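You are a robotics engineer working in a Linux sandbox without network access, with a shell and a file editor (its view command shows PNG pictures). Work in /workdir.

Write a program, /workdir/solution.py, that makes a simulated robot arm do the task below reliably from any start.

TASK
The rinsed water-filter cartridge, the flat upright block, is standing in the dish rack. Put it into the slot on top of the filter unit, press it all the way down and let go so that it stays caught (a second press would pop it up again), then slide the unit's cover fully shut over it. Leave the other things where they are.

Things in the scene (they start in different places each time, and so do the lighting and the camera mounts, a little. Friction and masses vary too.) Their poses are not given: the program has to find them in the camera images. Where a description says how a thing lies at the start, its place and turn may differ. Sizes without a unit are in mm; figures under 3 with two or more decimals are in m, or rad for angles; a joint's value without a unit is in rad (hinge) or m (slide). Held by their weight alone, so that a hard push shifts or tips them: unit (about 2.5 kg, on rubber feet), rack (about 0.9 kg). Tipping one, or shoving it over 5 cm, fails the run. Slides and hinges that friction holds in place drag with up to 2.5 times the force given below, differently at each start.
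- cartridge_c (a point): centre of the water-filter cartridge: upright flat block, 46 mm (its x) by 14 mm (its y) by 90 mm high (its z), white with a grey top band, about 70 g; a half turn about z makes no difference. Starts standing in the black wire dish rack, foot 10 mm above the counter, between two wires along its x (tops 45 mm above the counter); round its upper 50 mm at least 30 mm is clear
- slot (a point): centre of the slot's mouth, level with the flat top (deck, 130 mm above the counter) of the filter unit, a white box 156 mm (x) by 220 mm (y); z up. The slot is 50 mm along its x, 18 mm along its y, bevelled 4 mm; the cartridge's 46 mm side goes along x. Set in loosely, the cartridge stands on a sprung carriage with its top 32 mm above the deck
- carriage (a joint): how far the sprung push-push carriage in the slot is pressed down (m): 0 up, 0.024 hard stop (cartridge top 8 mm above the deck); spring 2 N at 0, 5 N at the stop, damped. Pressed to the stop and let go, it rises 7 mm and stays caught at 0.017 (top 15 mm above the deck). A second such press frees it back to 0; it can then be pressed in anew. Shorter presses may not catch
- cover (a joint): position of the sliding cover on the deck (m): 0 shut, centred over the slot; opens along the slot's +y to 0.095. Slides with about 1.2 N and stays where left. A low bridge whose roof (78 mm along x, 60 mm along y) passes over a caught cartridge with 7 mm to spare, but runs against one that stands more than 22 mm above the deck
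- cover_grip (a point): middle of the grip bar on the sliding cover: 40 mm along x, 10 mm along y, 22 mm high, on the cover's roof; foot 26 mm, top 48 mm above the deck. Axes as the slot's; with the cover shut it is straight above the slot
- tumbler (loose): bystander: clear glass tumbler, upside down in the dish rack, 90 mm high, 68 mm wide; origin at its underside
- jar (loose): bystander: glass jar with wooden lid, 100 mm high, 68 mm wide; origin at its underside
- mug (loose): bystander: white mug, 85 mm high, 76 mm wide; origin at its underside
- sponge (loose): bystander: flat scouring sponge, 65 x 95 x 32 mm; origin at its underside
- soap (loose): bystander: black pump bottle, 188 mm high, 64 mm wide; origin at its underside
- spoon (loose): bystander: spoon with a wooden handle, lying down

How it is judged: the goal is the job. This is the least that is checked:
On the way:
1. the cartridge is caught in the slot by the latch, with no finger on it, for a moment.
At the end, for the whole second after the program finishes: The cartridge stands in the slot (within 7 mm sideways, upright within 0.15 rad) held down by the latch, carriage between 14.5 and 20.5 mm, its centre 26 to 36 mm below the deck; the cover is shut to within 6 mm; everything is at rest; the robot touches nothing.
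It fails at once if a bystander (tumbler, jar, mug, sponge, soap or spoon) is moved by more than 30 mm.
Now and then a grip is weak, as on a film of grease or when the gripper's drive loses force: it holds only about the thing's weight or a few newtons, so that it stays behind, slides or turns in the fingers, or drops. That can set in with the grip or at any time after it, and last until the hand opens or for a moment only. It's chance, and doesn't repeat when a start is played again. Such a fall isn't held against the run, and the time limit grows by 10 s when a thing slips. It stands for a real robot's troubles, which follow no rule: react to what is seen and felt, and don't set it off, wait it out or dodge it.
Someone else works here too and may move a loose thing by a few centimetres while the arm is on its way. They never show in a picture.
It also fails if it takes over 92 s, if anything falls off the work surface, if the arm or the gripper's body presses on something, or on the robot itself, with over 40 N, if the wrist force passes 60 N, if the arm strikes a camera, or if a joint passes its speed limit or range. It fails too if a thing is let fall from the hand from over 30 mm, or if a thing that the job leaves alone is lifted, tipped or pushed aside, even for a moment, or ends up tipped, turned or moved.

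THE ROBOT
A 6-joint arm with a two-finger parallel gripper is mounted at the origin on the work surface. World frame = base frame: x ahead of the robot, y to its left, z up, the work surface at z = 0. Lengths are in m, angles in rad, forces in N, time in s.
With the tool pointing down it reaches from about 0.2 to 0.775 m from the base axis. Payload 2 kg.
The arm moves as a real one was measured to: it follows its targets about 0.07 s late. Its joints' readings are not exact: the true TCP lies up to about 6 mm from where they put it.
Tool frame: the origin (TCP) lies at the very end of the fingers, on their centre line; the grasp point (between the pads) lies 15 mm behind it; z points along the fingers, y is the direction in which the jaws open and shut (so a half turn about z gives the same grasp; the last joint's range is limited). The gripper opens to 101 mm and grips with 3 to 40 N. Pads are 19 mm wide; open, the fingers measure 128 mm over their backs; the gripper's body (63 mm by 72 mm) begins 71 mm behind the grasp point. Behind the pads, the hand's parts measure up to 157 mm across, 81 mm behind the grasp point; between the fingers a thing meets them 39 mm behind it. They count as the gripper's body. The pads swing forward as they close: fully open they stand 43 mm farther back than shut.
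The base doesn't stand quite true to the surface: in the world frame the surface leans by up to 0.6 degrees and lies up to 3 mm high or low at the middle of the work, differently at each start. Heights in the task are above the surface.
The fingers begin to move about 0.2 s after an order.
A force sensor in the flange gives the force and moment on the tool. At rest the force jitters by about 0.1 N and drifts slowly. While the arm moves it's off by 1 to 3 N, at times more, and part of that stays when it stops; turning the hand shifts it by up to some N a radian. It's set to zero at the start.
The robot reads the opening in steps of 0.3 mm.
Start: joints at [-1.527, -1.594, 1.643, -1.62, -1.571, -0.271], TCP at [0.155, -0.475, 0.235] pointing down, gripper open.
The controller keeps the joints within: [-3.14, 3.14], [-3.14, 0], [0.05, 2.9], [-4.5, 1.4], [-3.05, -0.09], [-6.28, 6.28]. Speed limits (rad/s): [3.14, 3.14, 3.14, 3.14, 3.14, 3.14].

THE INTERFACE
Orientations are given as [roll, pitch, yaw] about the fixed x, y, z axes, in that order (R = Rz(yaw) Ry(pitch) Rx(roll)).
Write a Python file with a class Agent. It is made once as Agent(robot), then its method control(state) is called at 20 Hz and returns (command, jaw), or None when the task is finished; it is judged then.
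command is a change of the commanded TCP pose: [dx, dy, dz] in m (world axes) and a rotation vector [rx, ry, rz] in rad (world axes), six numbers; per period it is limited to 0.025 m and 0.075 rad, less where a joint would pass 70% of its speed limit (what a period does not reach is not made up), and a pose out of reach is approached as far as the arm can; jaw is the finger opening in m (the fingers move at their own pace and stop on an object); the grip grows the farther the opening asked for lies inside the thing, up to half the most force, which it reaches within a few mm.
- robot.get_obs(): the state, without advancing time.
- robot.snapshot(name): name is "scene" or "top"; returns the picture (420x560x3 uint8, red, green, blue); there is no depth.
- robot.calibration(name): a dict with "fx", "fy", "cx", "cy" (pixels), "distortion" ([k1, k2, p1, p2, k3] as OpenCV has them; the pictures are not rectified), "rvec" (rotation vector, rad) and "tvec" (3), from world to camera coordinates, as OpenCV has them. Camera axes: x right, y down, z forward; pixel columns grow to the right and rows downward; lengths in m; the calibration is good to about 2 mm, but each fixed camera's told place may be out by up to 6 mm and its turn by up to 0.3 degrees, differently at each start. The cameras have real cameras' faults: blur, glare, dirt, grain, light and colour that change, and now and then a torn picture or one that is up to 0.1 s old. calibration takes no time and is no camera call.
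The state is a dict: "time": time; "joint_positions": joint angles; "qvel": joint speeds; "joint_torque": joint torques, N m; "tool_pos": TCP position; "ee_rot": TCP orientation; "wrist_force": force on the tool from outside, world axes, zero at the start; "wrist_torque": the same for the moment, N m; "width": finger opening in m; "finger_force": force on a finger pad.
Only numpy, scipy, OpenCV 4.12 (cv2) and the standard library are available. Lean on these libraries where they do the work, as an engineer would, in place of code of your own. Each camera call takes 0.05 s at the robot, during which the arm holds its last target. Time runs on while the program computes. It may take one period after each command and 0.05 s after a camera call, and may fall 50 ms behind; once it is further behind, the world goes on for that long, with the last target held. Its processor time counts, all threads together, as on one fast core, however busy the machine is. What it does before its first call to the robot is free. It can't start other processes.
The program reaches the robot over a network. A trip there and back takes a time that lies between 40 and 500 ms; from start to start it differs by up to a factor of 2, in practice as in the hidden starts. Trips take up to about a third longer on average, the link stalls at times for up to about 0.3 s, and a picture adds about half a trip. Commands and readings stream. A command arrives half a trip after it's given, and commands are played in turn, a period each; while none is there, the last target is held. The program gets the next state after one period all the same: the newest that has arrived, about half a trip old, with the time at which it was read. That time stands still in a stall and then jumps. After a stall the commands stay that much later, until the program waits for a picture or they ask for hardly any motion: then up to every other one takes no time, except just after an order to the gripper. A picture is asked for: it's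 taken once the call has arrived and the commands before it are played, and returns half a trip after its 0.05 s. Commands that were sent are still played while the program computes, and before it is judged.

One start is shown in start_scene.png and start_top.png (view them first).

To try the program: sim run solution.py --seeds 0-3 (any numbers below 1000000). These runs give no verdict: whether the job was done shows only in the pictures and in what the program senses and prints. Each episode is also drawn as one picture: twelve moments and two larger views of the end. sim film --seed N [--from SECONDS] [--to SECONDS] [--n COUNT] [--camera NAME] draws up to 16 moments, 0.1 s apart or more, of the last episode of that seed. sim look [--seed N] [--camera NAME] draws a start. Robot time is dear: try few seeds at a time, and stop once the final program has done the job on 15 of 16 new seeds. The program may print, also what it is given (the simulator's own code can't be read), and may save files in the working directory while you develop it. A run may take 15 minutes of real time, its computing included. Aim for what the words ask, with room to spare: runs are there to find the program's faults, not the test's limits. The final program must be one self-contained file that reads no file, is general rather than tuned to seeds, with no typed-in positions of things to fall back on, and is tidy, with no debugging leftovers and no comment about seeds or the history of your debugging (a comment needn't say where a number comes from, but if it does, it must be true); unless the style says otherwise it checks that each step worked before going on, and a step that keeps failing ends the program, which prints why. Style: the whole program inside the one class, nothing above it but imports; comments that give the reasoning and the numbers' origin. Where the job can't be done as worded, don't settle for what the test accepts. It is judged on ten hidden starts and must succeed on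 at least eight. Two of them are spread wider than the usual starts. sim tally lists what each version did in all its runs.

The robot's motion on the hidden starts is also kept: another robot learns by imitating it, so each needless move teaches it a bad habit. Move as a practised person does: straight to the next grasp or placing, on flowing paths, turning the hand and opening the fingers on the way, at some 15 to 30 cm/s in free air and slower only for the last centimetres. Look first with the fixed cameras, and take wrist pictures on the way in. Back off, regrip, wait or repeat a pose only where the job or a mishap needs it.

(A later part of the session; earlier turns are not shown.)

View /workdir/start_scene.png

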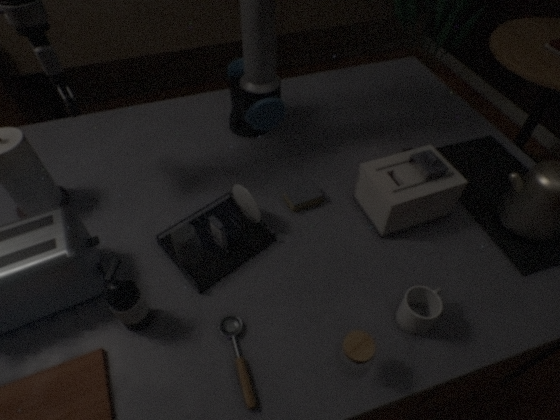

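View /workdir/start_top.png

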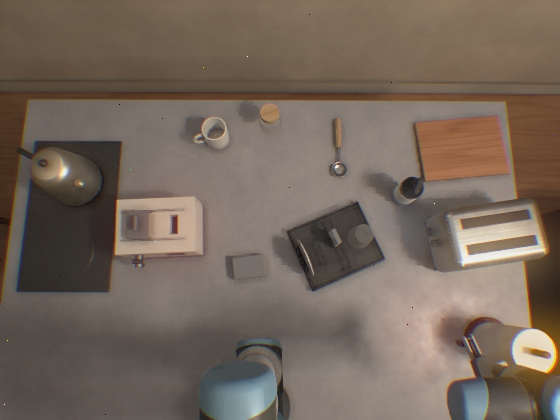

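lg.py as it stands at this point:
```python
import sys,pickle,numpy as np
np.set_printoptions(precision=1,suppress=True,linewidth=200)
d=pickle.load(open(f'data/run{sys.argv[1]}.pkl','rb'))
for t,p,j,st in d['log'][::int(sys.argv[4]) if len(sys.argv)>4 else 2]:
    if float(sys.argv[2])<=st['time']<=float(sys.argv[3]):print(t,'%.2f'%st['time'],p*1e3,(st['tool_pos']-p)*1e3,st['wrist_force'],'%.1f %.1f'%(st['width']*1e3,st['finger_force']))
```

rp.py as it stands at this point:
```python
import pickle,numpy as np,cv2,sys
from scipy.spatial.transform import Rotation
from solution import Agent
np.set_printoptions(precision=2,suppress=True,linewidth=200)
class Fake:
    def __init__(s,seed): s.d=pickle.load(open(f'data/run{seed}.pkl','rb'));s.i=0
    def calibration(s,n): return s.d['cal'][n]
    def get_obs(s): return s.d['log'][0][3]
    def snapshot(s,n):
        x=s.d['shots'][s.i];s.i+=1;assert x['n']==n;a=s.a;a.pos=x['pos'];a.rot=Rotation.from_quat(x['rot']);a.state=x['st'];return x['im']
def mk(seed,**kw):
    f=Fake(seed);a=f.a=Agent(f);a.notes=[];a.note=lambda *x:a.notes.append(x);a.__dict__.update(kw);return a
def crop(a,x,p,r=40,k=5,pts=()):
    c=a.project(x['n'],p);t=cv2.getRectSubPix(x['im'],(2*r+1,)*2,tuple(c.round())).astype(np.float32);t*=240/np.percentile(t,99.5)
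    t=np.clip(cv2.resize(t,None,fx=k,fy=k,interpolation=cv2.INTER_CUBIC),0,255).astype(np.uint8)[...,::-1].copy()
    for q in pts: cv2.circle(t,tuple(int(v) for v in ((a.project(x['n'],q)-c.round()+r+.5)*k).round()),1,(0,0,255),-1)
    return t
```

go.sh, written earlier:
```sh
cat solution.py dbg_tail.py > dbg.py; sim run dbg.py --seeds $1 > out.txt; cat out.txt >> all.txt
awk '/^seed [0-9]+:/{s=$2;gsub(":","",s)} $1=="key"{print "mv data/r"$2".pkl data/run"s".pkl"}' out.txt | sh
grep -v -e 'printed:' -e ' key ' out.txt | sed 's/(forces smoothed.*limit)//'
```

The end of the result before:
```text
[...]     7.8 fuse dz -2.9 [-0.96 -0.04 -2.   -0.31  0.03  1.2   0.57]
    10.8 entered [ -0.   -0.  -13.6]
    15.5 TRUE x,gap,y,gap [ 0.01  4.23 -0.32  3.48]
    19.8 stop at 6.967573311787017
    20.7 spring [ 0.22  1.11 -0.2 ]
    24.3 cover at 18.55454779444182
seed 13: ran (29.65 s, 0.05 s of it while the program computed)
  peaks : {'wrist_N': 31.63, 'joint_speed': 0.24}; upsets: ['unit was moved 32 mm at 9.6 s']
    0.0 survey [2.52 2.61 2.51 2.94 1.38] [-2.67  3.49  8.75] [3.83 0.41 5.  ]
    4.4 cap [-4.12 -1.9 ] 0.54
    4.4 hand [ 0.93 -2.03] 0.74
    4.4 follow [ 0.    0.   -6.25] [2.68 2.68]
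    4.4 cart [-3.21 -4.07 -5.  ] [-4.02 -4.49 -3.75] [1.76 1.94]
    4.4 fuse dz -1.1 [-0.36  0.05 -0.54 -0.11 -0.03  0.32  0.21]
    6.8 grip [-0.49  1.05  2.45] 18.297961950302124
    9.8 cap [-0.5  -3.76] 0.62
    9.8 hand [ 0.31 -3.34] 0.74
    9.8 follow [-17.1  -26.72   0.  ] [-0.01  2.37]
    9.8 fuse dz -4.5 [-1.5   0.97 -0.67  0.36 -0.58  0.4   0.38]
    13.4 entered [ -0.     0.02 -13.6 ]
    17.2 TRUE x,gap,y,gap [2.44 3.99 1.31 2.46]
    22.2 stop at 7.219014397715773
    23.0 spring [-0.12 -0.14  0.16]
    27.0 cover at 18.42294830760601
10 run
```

```bash
cd /workdir; mkdir -p keep; cp data/run*.pkl keep/; python3 lg.py 9 4.8 11 2; python3 - <<'E'
from rp import *
a=mk(9);S=a.robot.d['shots'];cv2.imwrite('pics/z.png',np.hstack([crop(a,S[i],S[i]['pos']-[0,0,.03],45,6) for i in(3,5,6)]))
E
sim film --seed 9 --from 5 --to 11 --n 12
```

View /workdir/pics/z.png

```text
pick 4.88 [ 572.1 -229.4   74.2] [-0.2  0.1  3.4] [-0.9  3.6  0.2] 44.0 0.0
pick 4.98 [ 572.1 -229.4   74.2] [-0.1  0.1  0.3] [-1.3  3.2  0.2] 44.0 0.0
pick 5.06 [ 572.1 -229.4   74.2] [-0.1  0.  -0.1] [-1.6  3.4  0.1] 44.0 0.0
pick 5.16 [ 572.1 -229.4   74.2] [-0. -0. -0.] [-1.6  3.4 -0. ] 44.0 0.0
pick 5.26 [ 572.1 -229.4   74.2] [ 0. -0.  0.] [-1.7  3.5  0. ] 33.8 0.0
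pick 5.39 [ 572.1 -229.4   74.2] [ 0. -0.  0.] [-1.5  2.5  0.2] 16.9 0.0
carry/arc/glide 5.47 [ 572.1 -229.4   78.2] [ 0.1 -0.1 -3.8] [-1.5  3.   1.1] 13.4 19.1
carry/arc/glide 5.55 [ 572.1 -229.4   86. ] [  0.1  -0.1 -11.7] [-1.2  3.   1.2] 13.4 19.2
carry/arc/glide 5.67 [ 572.1 -229.4  100.6] [  0.1  -0.1 -26.3] [-1.4  3.   1. ] 13.4 19.2
carry/arc/glide 5.78 [ 572.1 -229.3  121.2] [ -0.2  -0.1 -44.9] [-1.1  2.9 -1.5] 13.4 18.9
carry/arc/glide 5.88 [ 572.2 -228.7  147.4] [ -0.4  -0.5 -65.7] [-1.2  3.6 -3.3] 13.4 18.9
carry/arc/glide 5.97 [ 572.5 -227.1  175. ] [ -0.7  -2.2 -83.9] [-1.8  4.8 -2.9] 13.4 18.9
carry/arc/glide 6.07 [ 573.4 -222.7  202.3] [ -1.5  -6.5 -94.3] [-0.5  2.7 -3.2] 13.4 18.9
carry/arc/glide 6.15 [ 575.6 -211.2  227.2] [  -3.7  -17.9 -100.6] [-1.3  3.  -3.4] 13.4 18.9
carry/arc/glide 6.28 [ 579.9 -189.2  242.9] [ -7.6 -38.9 -82.6] [-1.   2.7 -2.3] 13.4 18.9
carry/arc/glide 6.39 [ 585.1 -162.8  249.4] [-12.  -61.8 -56.9] [-2.2  3.2 -3. ] 13.4 18.9
carry/arc/glide 6.46 [ 590.4 -135.7  251.6] [-16.3 -84.2 -41.3] [-0.8  1.9 -1.6] 13.4 18.9
carry/arc/glide 6.57 [ 595.7 -108.5  252. ] [-18.2 -94.9 -17.8] [-1.8  3.7 -0.6] 13.4 18.9
carry/arc/glide 6.66 [601.  -81.4 252. ] [ -19.2 -100.1   -6.6] [-1.7  4.1 -0.5] 13.4 18.9
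carry/arc/glide 6.78 [606.3 -54.2 252. ] [-18.1 -93.7  -1.1] [-1.4  3.2 -2. ] 13.4 18.9
carry/arc/glide 6.89 [611.6 -27.  252. ] [-17.7 -91.3  -0.1] [-1.2  3.6 -1.9] 13.4 18.9
carry/arc/glide 6.99 [616.9   0.2 252. ] [-17.8 -91.3  -0. ] [-3.3  3.4 -1.1] 13.4 18.9
carry/arc/glide 7.08 [622.2  27.4 252. ] [-18.2 -93.6  -0.1] [-0.8  2.9 -3. ] 13.4 18.9
carry/arc/glide 7.18 [627.5  54.6 252. ] [-18.2 -93.6  -0. ] [-1.1  2.4 -1. ] 13.4 18.9
carry/arc/glide 7.28 [632.8  81.8 252. ] [-18.2 -93.6  -0.1] [-2.   2.5 -2.2] 13.4 18.9
carry/arc/glide 7.38 [638.1 109.  251.6] [-18.7 -95.9   0.4] [-1.8  2.3 -1.6] 13.4 18.9
carry/arc/glide 7.49 [643.4 135.9 250.1] [-17.7 -91.1   1.9] [-3.7  2.9 -1.7] 13.4 18.9
carry/arc/glide 7.58 [647.8 158.8 246.7] [-17.3 -89.    5.2] [-3.1  3.3 -1.4] 13.4 18.9
carry/arc/glide 7.67 [651.  175.1 241.1] [-16.1 -82.7  10.7] [-2.9  3.6 -0.9] 13.4 18.9
carry/arc/glide 7.77 [652.6 183.5 233.4] [-12.4 -64.   17.7] [-2.9  4.4 -0.9] 13.4 18.9
carry/arc/glide 7.88 [652.9 185.  228. ] [ -7.  -35.9  20.3] [-3.1  4.7 -2.2] 13.4 18.9
insert/settle 7.97 [652.9 185.1 227. ] [ -3.5 -18.   17.2] [-2.5  5.3 -0.9] 13.4 18.9
insert/settle 8.06 [652.9 185.1 227. ] [-1.4 -6.8 11.7] [-1.6  5.2 -1. ] 13.4 18.9
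insert/glide 8.19 [652.8 185.  226.4] [-0.1 -0.1  2.9] [-3.1  4.4 -1.6] 13.4 18.9
insert/glide 8.94 [651.5 184.1 221.6] [1.4 0.9 5.3] [-3.   4.4 -1.5] 13.4 18.9
insert/glide 9.04 [649.4 182.8 212.2] [ 3.6  2.3 14.7] [-3.1  4.1 -1.6] 13.4 18.9
insert/glide 9.14 [648.2 182.  203.6] [ 4.6  2.9 22.8] [-3.1  4.4 -0.6] 13.4 18.9
insert/glide 9.20 [648.1 181.9 200. ] [ 4.4  2.7 24.8] [-2.7  4.3 -0. ] 13.4 18.9
insert/enter 9.33 [648.1 181.9 200. ] [ 2.   1.2 15. ] [-3.2  5.1 -1.7] 13.4 18.9
insert/enter 9.42 [648.1 181.9 200. ] [0.5 0.3 7. ] [-3.1  4.2 -2.1] 13.4 18.9
insert/enter 9.52 [648.1 181.9 198.8] [-0.2 -0.   2.2] [-2.6  3.7 -1.8] 13.4 18.9
insert/enter 9.63 [648.1 181.9 197.6] [-0.1 -0.   2.2] [-2.6  3.7 -1. ] 13.4 18.9
insert/enter 9.73 [648.1 181.9 196.4] [-0.1 -0.   3.5] [-2.8  3.7 -0.6] 13.4 18.9
insert/enter 9.83 [648.1 181.9 195.2] [-0.  -0.   3.9] [-2.9  3.8 -0.5] 13.4 18.9
insert/enter 9.91 [648.1 181.9 194. ] [-0.  -0.   4.1] [-2.2  3.7 -0.7] 13.4 18.9
insert/enter 10.03 [648.1 181.9 192.8] [-0.1 -0.   3.8] [-2.4  4.2 -1.6] 13.4 18.9
insert/enter 10.13 [648.1 181.9 191.6] [-0.  -0.   3.9] [-2.6  4.  -1.1] 13.4 18.9
insert/enter 10.22 [648.1 181.9 190.4] [-0. -0.  4.] [-2.8  4.3 -1.1] 13.4 18.9
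insert/enter 10.33 [648.1 181.9 189.2] [-0.1 -0.   3.9] [-2.5  4.2 -1.4] 13.4 18.9
insert/enter 10.38 [648.1 181.9 188. ] [-0.1 -0.   4.5] [-2.3  4.2 -1.3] 13.4 18.9
insert/enter 10.50 [648.  181.9 188.1] [0.2 0.  3.8] [-4.8  4.5  9.6] 13.4 20.4
insert/enter 10.61 [647.9 181.9 188.2] [0.6 0.1 3.3] [-6.6  4.6 18.6] 13.4 21.6
insert/enter 10.72 [647.7 181.8 188.3] [1.2 0.2 2.8] [-7.   4.3 26.5] 13.4 22.8
insert/enter 10.78 [647.5 181.7 188.4] [1.5 0.3 2.6] [-7.   4.1 27.1] 13.4 22.9
insert/enter 10.93 [647.3 181.7 188.6] [1.6 0.3 2.5] [-6.5  4.2 25.3] 13.4 22.6
picture: /workdir/pics/part_0_9.png
```

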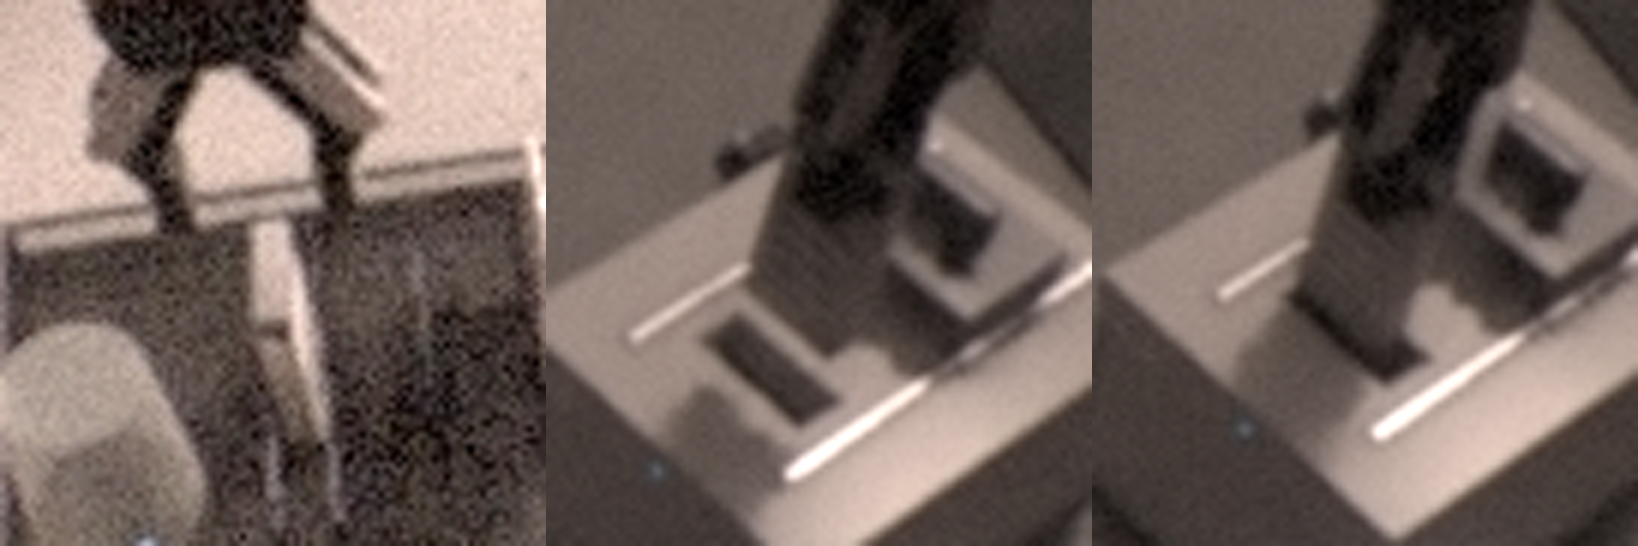

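```bash
cd /workdir; cat > t10.py <<'E'
from rp import *
TR={4:4.13,5:0,6:.93,7:2.44,8:1.19,9:np.nan,10:.82,11:2.2,12:0,13:2.44};T=[]
for s in TR:
    a=mk(s);a.survey();c0=a.cartridge.copy();cen,_=a.sight_cartridge();v,h=a.sight_slot();S=a.robot.d['shots']
    c=a.pos+h-[0,0,.022]
    def fr(q): return c+np.c_[q[:,0],0*q[:,0],q[:,1]]@a.axes.T,a.axes@Rotation.from_rotvec(np.outer(q[:,2],[0,1,0])).as_matrix()
    x,q=a.fit(lambda q:a.outline_score(v,fr(q*[1,1,0]),1),np.zeros(3),(.012,.012,0))
    x2,q2=a.fit(lambda q:a.outline_score(v,fr(q),1),np.zeros(3),(.021,.021,.5),(.003,.003,.05))
    x3,q3=a.fit(lambda q:a.outline_score(v,fr(q*[1,0,0]),1),np.zeros(3),(.012,.0,0))
    print(s,TR[s],x3[:1]*1e3,x[:2]*1e3,x2*1e3,np.array([a.outline_score(v,fr(np.zeros((1,3))),1)[0],q3,q,q2]))
    C=a.grid(*[(-1,1)]*3)*a.CARTRIDGE
    T.append(np.vstack([crop(a,S[0],np.r_[c0[:2],.055],16,9,a.place(a.level(c0[None],.055),C)[0]),crop(a,S[5],c,49,3,a.place(fr(np.zeros((1,3))),C)[0])]))
cv2.imwrite('pics/z.png',np.vstack([np.hstack(T[:5]),np.hstack(T[5:])]))
E
python3 t10.py; python3 lg.py 9 12 14.5 3
```

View /workdir/pics/z.png

```text
4 4.13 [-3.94] [ -3.   -21.19] [ -3.75 -20.62 -71.88] [0.79 0.9  1.13 1.18]
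5 0 [-1.13] [-2.44 -1.5 ] [  -1.5   -26.63 -181.25] [1.1  1.11 1.12 1.34]
6 0.93 [4.5] [ -6.  -49.5] [ -6.  -58.5 275. ] [0.96 1.   1.59 1.85]
7 2.44 [-3.38] [ -3.38 -11.06] [ -3.19 -11.44 -18.75] [0.73 0.99 1.12 1.13]
8 1.19 [3.] [ -3.  -49.5] [ -1.5 -57.  300. ] [0.94 0.98 1.95 2.35]
9 nan [0.75] [0.75 0.  ] [ 16.12   0.38 412.5 ] [1.06 1.07 1.07 1.39]
10 0.82 [15.19] [ -3.  -49.5] [  1.5 -58.5 300. ] [0.92 1.1  1.85 2.39]
11 2.2 [-2.81] [-3.94  1.69] [  -1.69  -24.   -290.62] [1.09 1.18 1.19 1.29]
12 0 [3.38] [  2.25 -32.25] [ 47.25 -15.75 612.5 ] [0.4  0.42 0.62 1.2 ]
13 2.44 [9.56] [10.5   1.13] [ 22.5  -14.62 550.  ] [0.74 0.86 0.86 1.32]
insert/glide 12.12 [653.8 183.6 194.4] [-6.  -1.9 -2.8] [-1.9  4.9 11.7] 13.4 20.8
insert/settle 12.28 [653.8 183.6 194.4] [-5.6 -1.7 -0.8] [-2.4  4.2 -1.4] 13.4 19.0
insert/settle 12.41 [653.8 183.6 194.4] [-3.4 -1.   0.3] [-3.6  4.2 -1.4] 13.4 19.0
insert/enter 12.58 [653.8 183.6 192.6] [-0.  -0.   1.6] [-2.5  3.5 -1.2] 13.4 19.0
insert/enter 12.72 [653.8 183.6 190.8] [-0.  -0.   3.5] [-2.6  3.6 -1.1] 13.4 19.0
insert/enter 12.88 [653.8 183.6 189. ] [-0.1  0.   3.7] [-2.7  3.5 -1. ] 13.4 19.0
insert/enter 13.02 [653.7 183.5 188.9] [0.4 0.  3. ] [-5.6  2.7 11.7] 13.4 20.7
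insert/enter 13.19 [653.3 183.4 189.1] [1.2 0.2 2.4] [-8.9  2.2 24.6] 13.4 22.5
insert/enter 13.33 [652.8 183.3 189.3] [1.5 0.3 2.2] [-8.1  2.3 22.5] 13.4 22.3
insert/enter 13.47 [652.4 183.2 189.5] [1.6 0.3 2.1] [-6.9  3.  20.2] 13.4 21.9
insert/enter 13.62 [652.2 183.1 189.7] [1.4 0.3 1.9] [-4.9  3.5 17.9] 13.4 21.6
insert/enter 13.79 [652.2 183.1 189.8] [1.2 0.2 1.7] [-3.1  3.8 15.3] 13.4 21.3
insert/enter 13.93 [652.2 183.1 190. ] [1.  0.2 1.6] [-2.5  3.8 14. ] 13.4 21.2
insert/enter 14.08 [652.2 183.1 190.2] [0.9 0.1 1.4] [-2.3  4.2 12.9] 13.4 21.0
insert/enter 14.18 [652.2 183.1 190.4] [0.8 0.1 1.3] [-1.8  4.  11.7] 13.4 20.9
insert/glide 14.38 [650.3 182.5 194.3] [ 2.7  0.7 -2.6] [-1.3  4.1  9.7] 13.4 20.6
```

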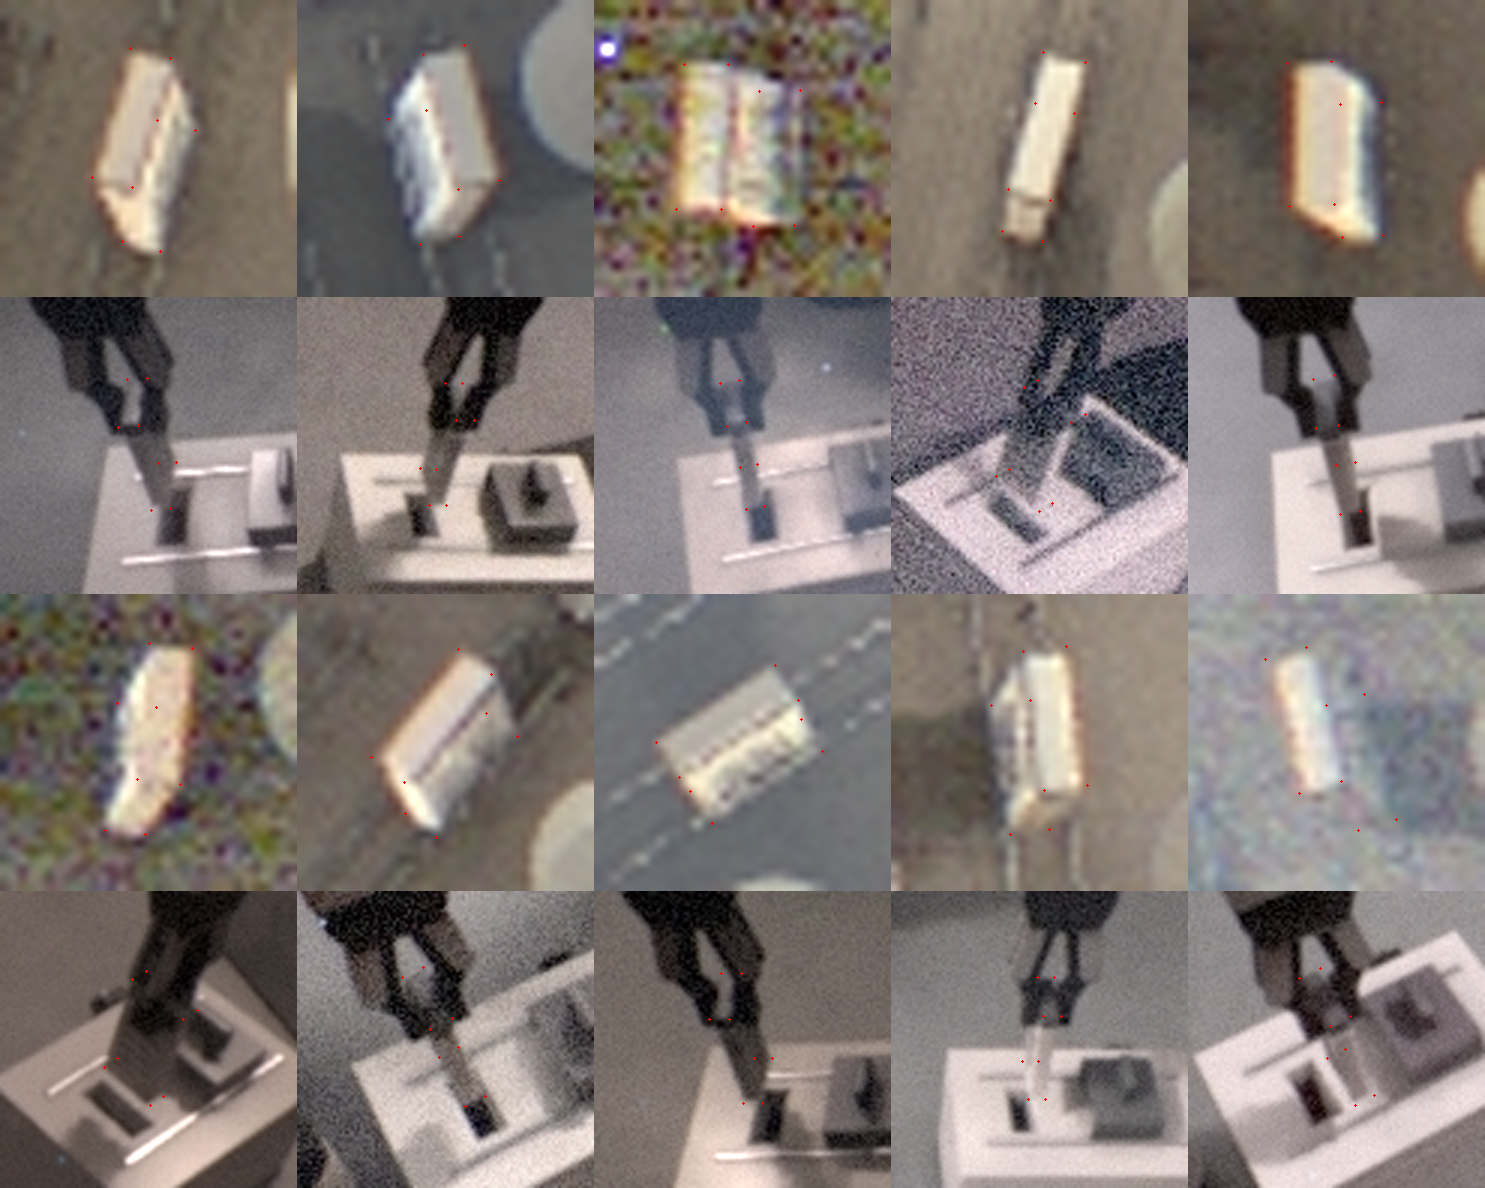

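```bash
cd /workdir; cat > t11.py <<'E'
from rp import *
a=mk(9);a.survey();a.sight_cartridge();v,h=a.sight_slot();S=a.robot.d['shots'];C=a.grid(*[(-1,1)]*3)*a.CARTRIDGE;T=[]
print(a.unit,a.slot*1e3,h*1e3)
sl,A=a.slot_of(a.unit['scene']);P=sl+a.rectangle(.028,.012)[:,0]@A.T;P=np.r_[P,sl+a.rectangle(.078,.11,.05)[:,0]@A.T]
T.append(crop(a,S[5],sl+[0,0,.06],50,7,np.r_[P,a.pos+h-[0,0,.022]+C@A.T]))
h=a.sight_hand(a.look('scene'));print(h*1e3,a.notes[-1])
T.append(crop(a,S[6],sl+[0,0,.06],50,7,np.r_[P,a.pos+h-[0,0,.022]+C@A.T]))
sl,A=a.slot_of(a.unit['top']);P=np.r_[sl+a.rectangle(.028,.012)[:,0]@A.T,sl+a.rectangle(.078,.11,.05)[:,0]@A.T]
U=[crop(a,S[0],sl+[0,.05,0],50,7,P),crop(a,S[4],S[4]['pos']+[0,0,.36],50,7)]
cv2.imwrite('pics/z.png',np.vstack([np.hstack(T),np.hstack(U)]))
E
python3 t11.py
```

View /workdir/pics/z.png

```text
{'top': array([0.64, 0.23, 0.29]), 'scene': array([0.63, 0.23, 0.29])} [648.06 181.93 125.03] [-5.58  4.2   5.49]
[-5.89  6.3   6.3 ] ('hand', array([ 1.99, -4.86]), 0.61)
```

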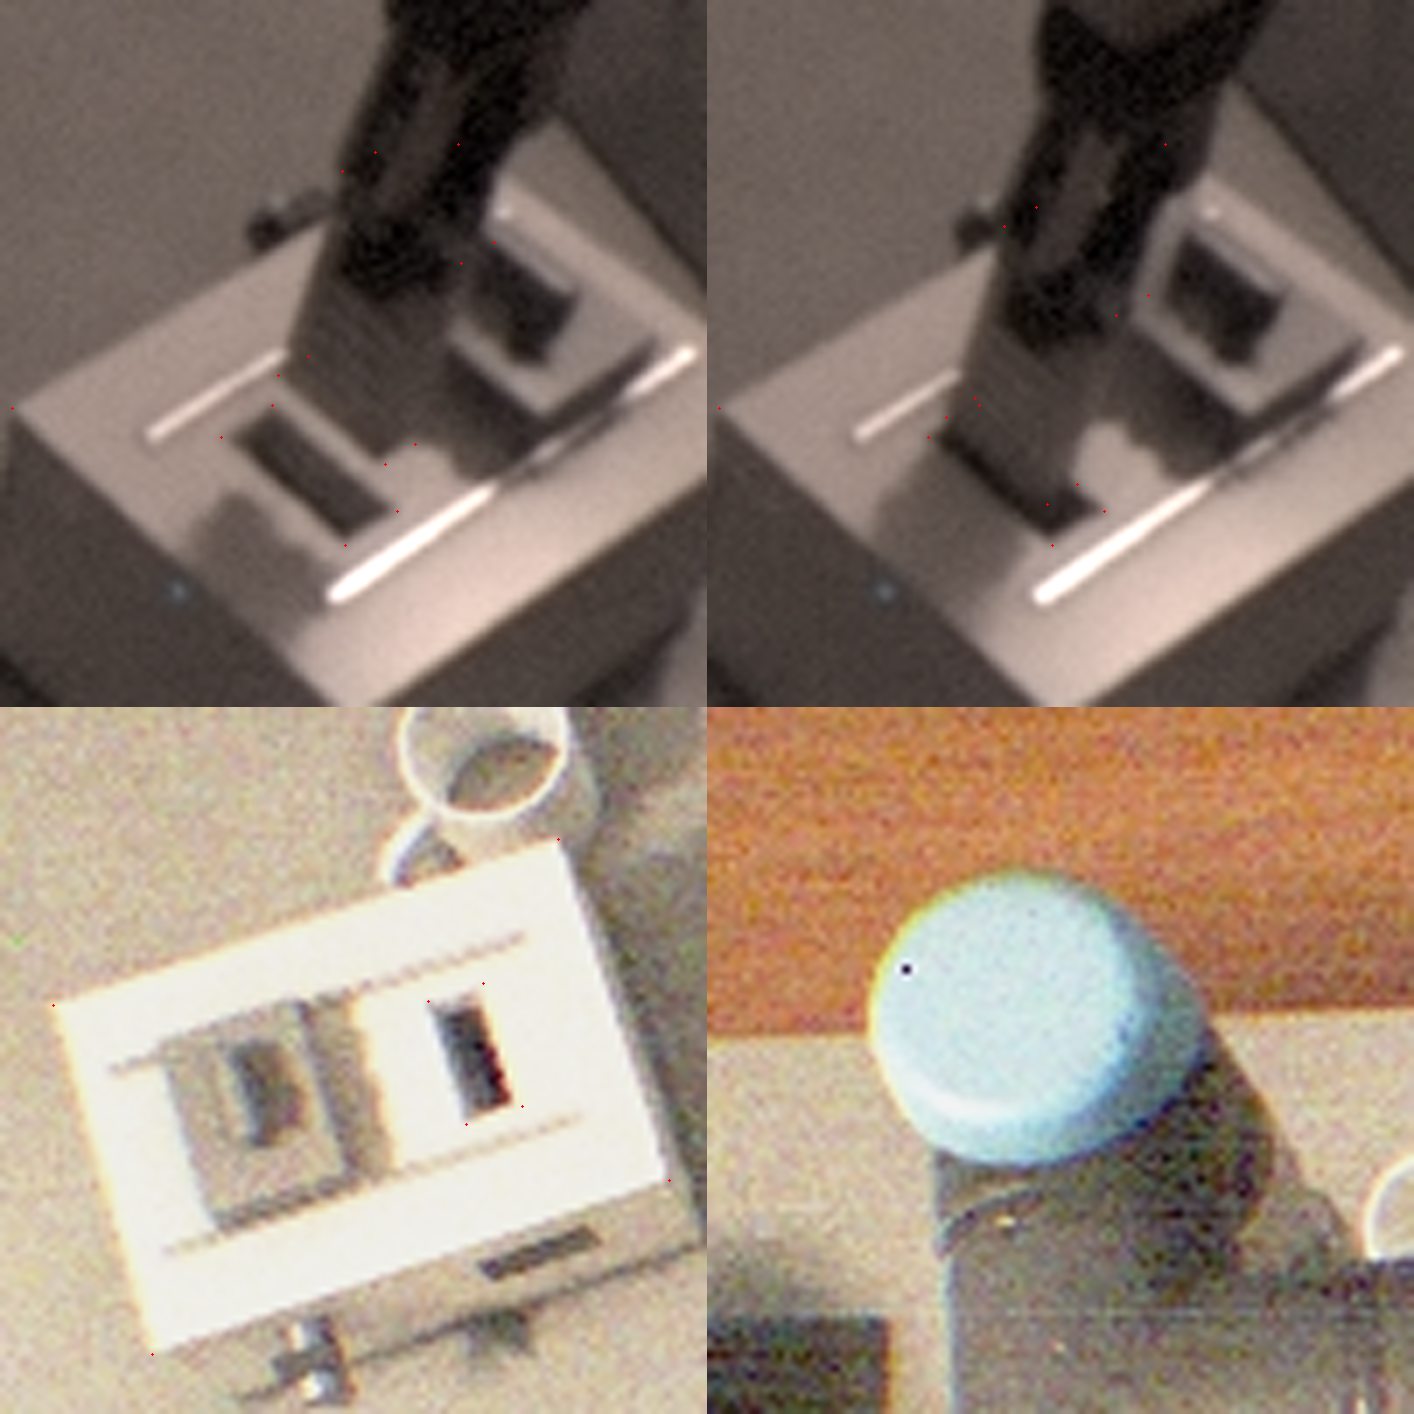

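```bash
cd /workdir; cp dbg_tail.py tail0.py; cat >> dbg_tail.py <<'E'
        m=mouth+s.axes@[c[0]/1e3,c[2]/1e3,0];yield from s.glide([m-.01*s.UP])
        for dx,dy in((3,0),(4.5,0),(8,0),(-3,0),(-4.5,0),(0,3),(0,4.5),(0,-3),(0,-4.5),(0,-8)):
            g=m+s.axes@[dx/1e3,dy/1e3,.004]
            yield from s.glide([np.r_[s.pos[:2],g[2]]]);yield from s.glide([g]);yield from s.settle(10);r=s.force();s.CREEP=.005
            at=yield from s.creep(-s.UP,.012,r,2.5);yield from s.settle(10)
            s.note('touch',dx,dy,None if at is None else (at-m)@s.axes*1e3,(s.state['tool_pos']-m)@s.axes*1e3,(s.force()-r)@s.axes)
        raise RuntimeError('done')
E
sh go.sh 5 | grep -e touch -e TRUE; cp tail0.py dbg_tail.py; cp keep/run5.pkl data/
```

```text
    15.8 TRUE x,gap,y,gap [-0.01  4.4  -0.12  3.83]
    18.1 touch 3 0 [3.01 0.03 1.69] [3.11 0.17 1.3 ] [-3.02 -1.44 10.38]
    20.0 touch 4.5 0 [4.5  0.04 1.77] [4.94 0.37 1.45] [ 0.09  0.27 10.97]
    22.1 touch 8 0 [ 7.95 -0.01  1.88] [8.12 0.15 1.63] [-3.07 -0.96 12.61]
    24.2 touch -3 0 [-2.93  0.01  1.88] [-2.58  0.11  1.29] [-0.13 -2.19 10.14]
    26.1 touch -4.5 0 [-4.45  0.01  1.98] [-4.06  0.09  1.58] [-0.53 -1.2  11.04]
    28.2 touch 0 3 [0.07 3.   1.96] [0.41 3.1  1.63] [-1.95 -2.77 15.32]
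    30.1 touch 0 4.5 [0.06 4.5  1.99] [0.33 4.61 1.77] [-2.43 -2.96 13.73]
    32.1 touch 0 -3 [ 0.01 -2.98  1.88] [ 0.23 -2.83  1.58] [-1.88 -1.6  11.44]
    34.1 touch 0 -4.5 [ 0.11 -4.47  1.89] [ 0.35 -4.27  1.64] [-1.72 -1.14 14.83]
    36.1 touch 0 -8 [-0.01 -8.01  1.95] [ 0.3  -7.84  1.72] [-2.03 -1.31 13.46]
```

```bash
cd /workdir; cat > ev.py <<'E'
from rp import *
import os,re
def collect(S):
  D=[]
  for s in S:
    a=mk(s);X=[];f=a.fuse;a.fuse=lambda *x:(X.append(x),f(*x))[1]
    a.survey();a.sight_cartridge();a.sight_slot();L=a.robot.d['log']
    g=[x[1] for x in L if x[0]=='pick'][-1];m=[x[1] for x in L if x[0]=='insert/enter'][0]
    T=m+a.axes@[*TR[s][:2],0];z=[x[3]['tool_pos'][2] for x in L if x[0]=='press/creep']
    D.append(dict(s=s,a=a,X=X,g=g,T=T,z=z[-1]-.0085 if z else np.nan,K=a.yawed(a.rack['top'][2])))
  return D
TR={4:(4.13,-.34),5:(0,-.12),6:(.93,.4),7:(2.44,.14),8:(1.19,.6),9:(3,0),10:(.82,.4),11:(2.2,.5),12:(0,-.3),13:(2.44,.55)}
def onz(a,n,p,o,z):
    r=p-a.cams[n]['eye'];q=p-o;return q+r*(z-q[2])/r[2]
def fuse(a,x,sz,st,ss,z0=0):
    rows,sums=[a.UP[None]/sz],[[(x[0][2]+z0)/sz]]
    for n,p,o,sg in(('top',x[0],x[1],st),('scene',x[2],x[3],ss)):
        r=p-a.cams[n]['eye'];A=(np.eye(3)-np.outer(r,r)/(r@r))/sg;rows.append(A);sums.append(A@(p-o))
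    return np.linalg.lstsq(np.vstack(rows),np.concatenate(sums),rcond=None)[0]
if __name__=='__main__':
  D=collect(TR)
  for sz,st,ss,z0 in((3,2,1.2,0),(3,2,1.2,-.003),(6,2,1.2,0),(50,2,1.2,0),(6,1,1.2,0),(3,1,3,-.003)):
    E=[]
    for d in D:
        a=d['a'];c=fuse(a,d['X'][0],sz,st,ss,z0);s=fuse(a,d['X'][1],sz,st,ss,z0)
        e=(d['T']-s)@a.axes;e[0]-=(d['g']-c)@d['K'][:,0];e[2]=d['z']-s[2];E.append(e*1e3)
    E=np.array(E);print(sz,st,ss,z0,np.nanmean(E,0),np.nanstd(E,0),E[:,0])
  print(np.array([d['z'] for d in D])*1e3)
  print(np.array([np.r_[d['g'][:2],d['T'][:2]] for d in D]).T)
E
python3 ev.py
```

```text
3 2 1.2 0 [1715.   183.    -0.3] [1278.49  337.23    1.04] [4130.     -0.    929.98 2440.   1190.   3000.    820.   2200.      0.   2440.  ]
3 2 1.2 -0.003 [1714.98  182.9     0.95] [1278.42  337.34    1.06] [4130.04    0.17  930.02 2439.71 1190.02 2999.71  819.92 2199.95    0.13 2440.16]
6 2 1.2 0 [1715.08  182.98    1.06] [1278.45  337.39    1.42] [4129.93   -0.48  930.18 2439.68 1190.44 2999.87  820.26 2199.84    0.36 2440.75]
50 2 1.2 0 [1715.11  182.97    1.83] [1278.43  337.48    1.82] [4129.86   -0.8   930.28 2439.51 1190.68 2999.76  820.41 2199.7     0.53 2441.18]
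6 1 1.2 0 [1715.27  182.91    1.39] [1278.51  337.45    1.6 ] [4129.85   -0.9   930.47 2439.88 1191.36 3000.55  819.99 2199.68    0.62 2441.2 ]
3 1 3 -0.003 [1715.57  182.62    0.53] [1278.66  337.25    1.22] [4129.7    -1.41  930.71 2439.73 1192.48 3001.96  819.94 2199.97    0.79 2441.85]
[129.68 127.59 128.87 129.51 125.53    nan 125.9  123.55 126.18 124.49]
[[ 0.64  0.6   0.45  0.51  0.5   0.57  0.63  0.54  0.55  0.55]
 [ 0.09 -0.24  0.26 -0.09  0.18 -0.23  0.08  0.09 -0.21  0.2 ]
 [ 4.44  0.45  1.43  2.93  1.81  3.52  1.33  2.69  0.36  2.83]
 [-1.59  0.12  0.09  0.9   0.24  1.04  0.26 -0.4  -0.17  0.86]]
```

```bash
cd /workdir; sed -i 's|T=m+a.axes@\[\*TR\[s\]\[:2\],0\];|T=m+a.axes@[*TR[s][:2],0]/1e3;|' ev.py; cat >> ev.py <<'E'
  for d in D:
    a=d['a'];o=[]
    for x,A in zip(d['X'],(d['K'],a.axes)):
        z=x[0][2]-.003;o.append((onz(a,'scene',x[2],x[3],z)-onz(a,'top',x[0],x[1],z))@A*1e3)
    print(d['s'],TR[d['s']],o[0][:2],o[1][:2],((d['T']-onz(a,'top',x[0],x[1],z))@A*1e3)[:2])
E
python3 ev.py
```

```text
3 2 1.2 0 [ 1.71  0.18 -0.3 ] [1.28 0.34 1.04] [ 4.13 -0.    0.91  2.44  1.19  3.    0.82  2.2   0.    2.44]
3 2 1.2 -0.003 [1.7  0.08 0.95] [1.22 0.55 1.06] [4.17 0.17 0.95 2.15 1.21 2.71 0.74 2.15 0.13 2.6 ]
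6 2 1.2 0 [1.8  0.17 1.06] [1.29 0.63 1.42] [ 4.06 -0.48  1.11  2.12  1.63  2.87  1.08  2.04  0.36  3.19]
50 2 1.2 0 [1.83 0.16 1.83] [1.35 0.84 1.82] [ 3.99 -0.8   1.21  1.95  1.87  2.76  1.23  1.9   0.53  3.62]
6 1 1.2 0 [1.98 0.1  1.39] [1.47 1.03 1.6 ] [ 3.98 -0.9   1.4   2.32  2.55  3.55  0.81  1.88  0.62  3.64]
3 1 3 -0.003 [ 2.29 -0.2   0.53] [1.85 1.61 1.22] [ 3.83 -1.41  1.64  2.17  3.67  4.96  0.76  2.17  0.79  4.29]
[129.68 127.59 128.87 129.51 125.53    nan 125.9  123.55 126.18 124.49]
[[ 0.64  0.6   0.45  0.51  0.5   0.57  0.63  0.54  0.55  0.55]
 [ 0.09 -0.24  0.26 -0.09  0.18 -0.23  0.08  0.09 -0.21  0.2 ]
 [ 0.5   0.48  0.46  0.58  0.57  0.65  0.62  0.44  0.44  0.62]
 [-0.3   0.23 -0.2   0.22 -0.25  0.18 -0.32 -0.32  0.12 -0.3 ]]
4 (4.13, -0.34) [ 1.15 -2.15] [0.2  2.33] [4.55 1.55]
5 (0, -0.12) [ 3.73 -0.83] [-1.37 -0.88] [ 0.26 -1.42]
6 (0.93, 0.4) [-1.68 -0.64] [0.09 2.41] [1.62 2.24]
7 (2.44, 0.14) [-0.62  2.13] [-2.04  4.71] [2.28 0.9 ]
8 (1.19, 0.6) [-0.58 -5.73] [ 5.26 -2.1 ] [ 3.76 -1.22]
9 (3, 0) [2.   1.83] [ 6.58 -0.68] [7.33 0.95]
10 (0.82, 0.4) [ 2.92 -2.75] [ 4.24 -2.7 ] [ 3.05 -1.68]
11 (2.2, 0.5) [5.05 2.85] [5.6  1.29] [4.7  0.55]
12 (0, -0.3) [-0.69 -2.32] [ 1.85 -5.52] [ 0.94 -4.3 ]
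13 (2.44, 0.55) [-1.64 -0.57] [ 3.86 -3.2 ] [ 4.36 -1.81]
```

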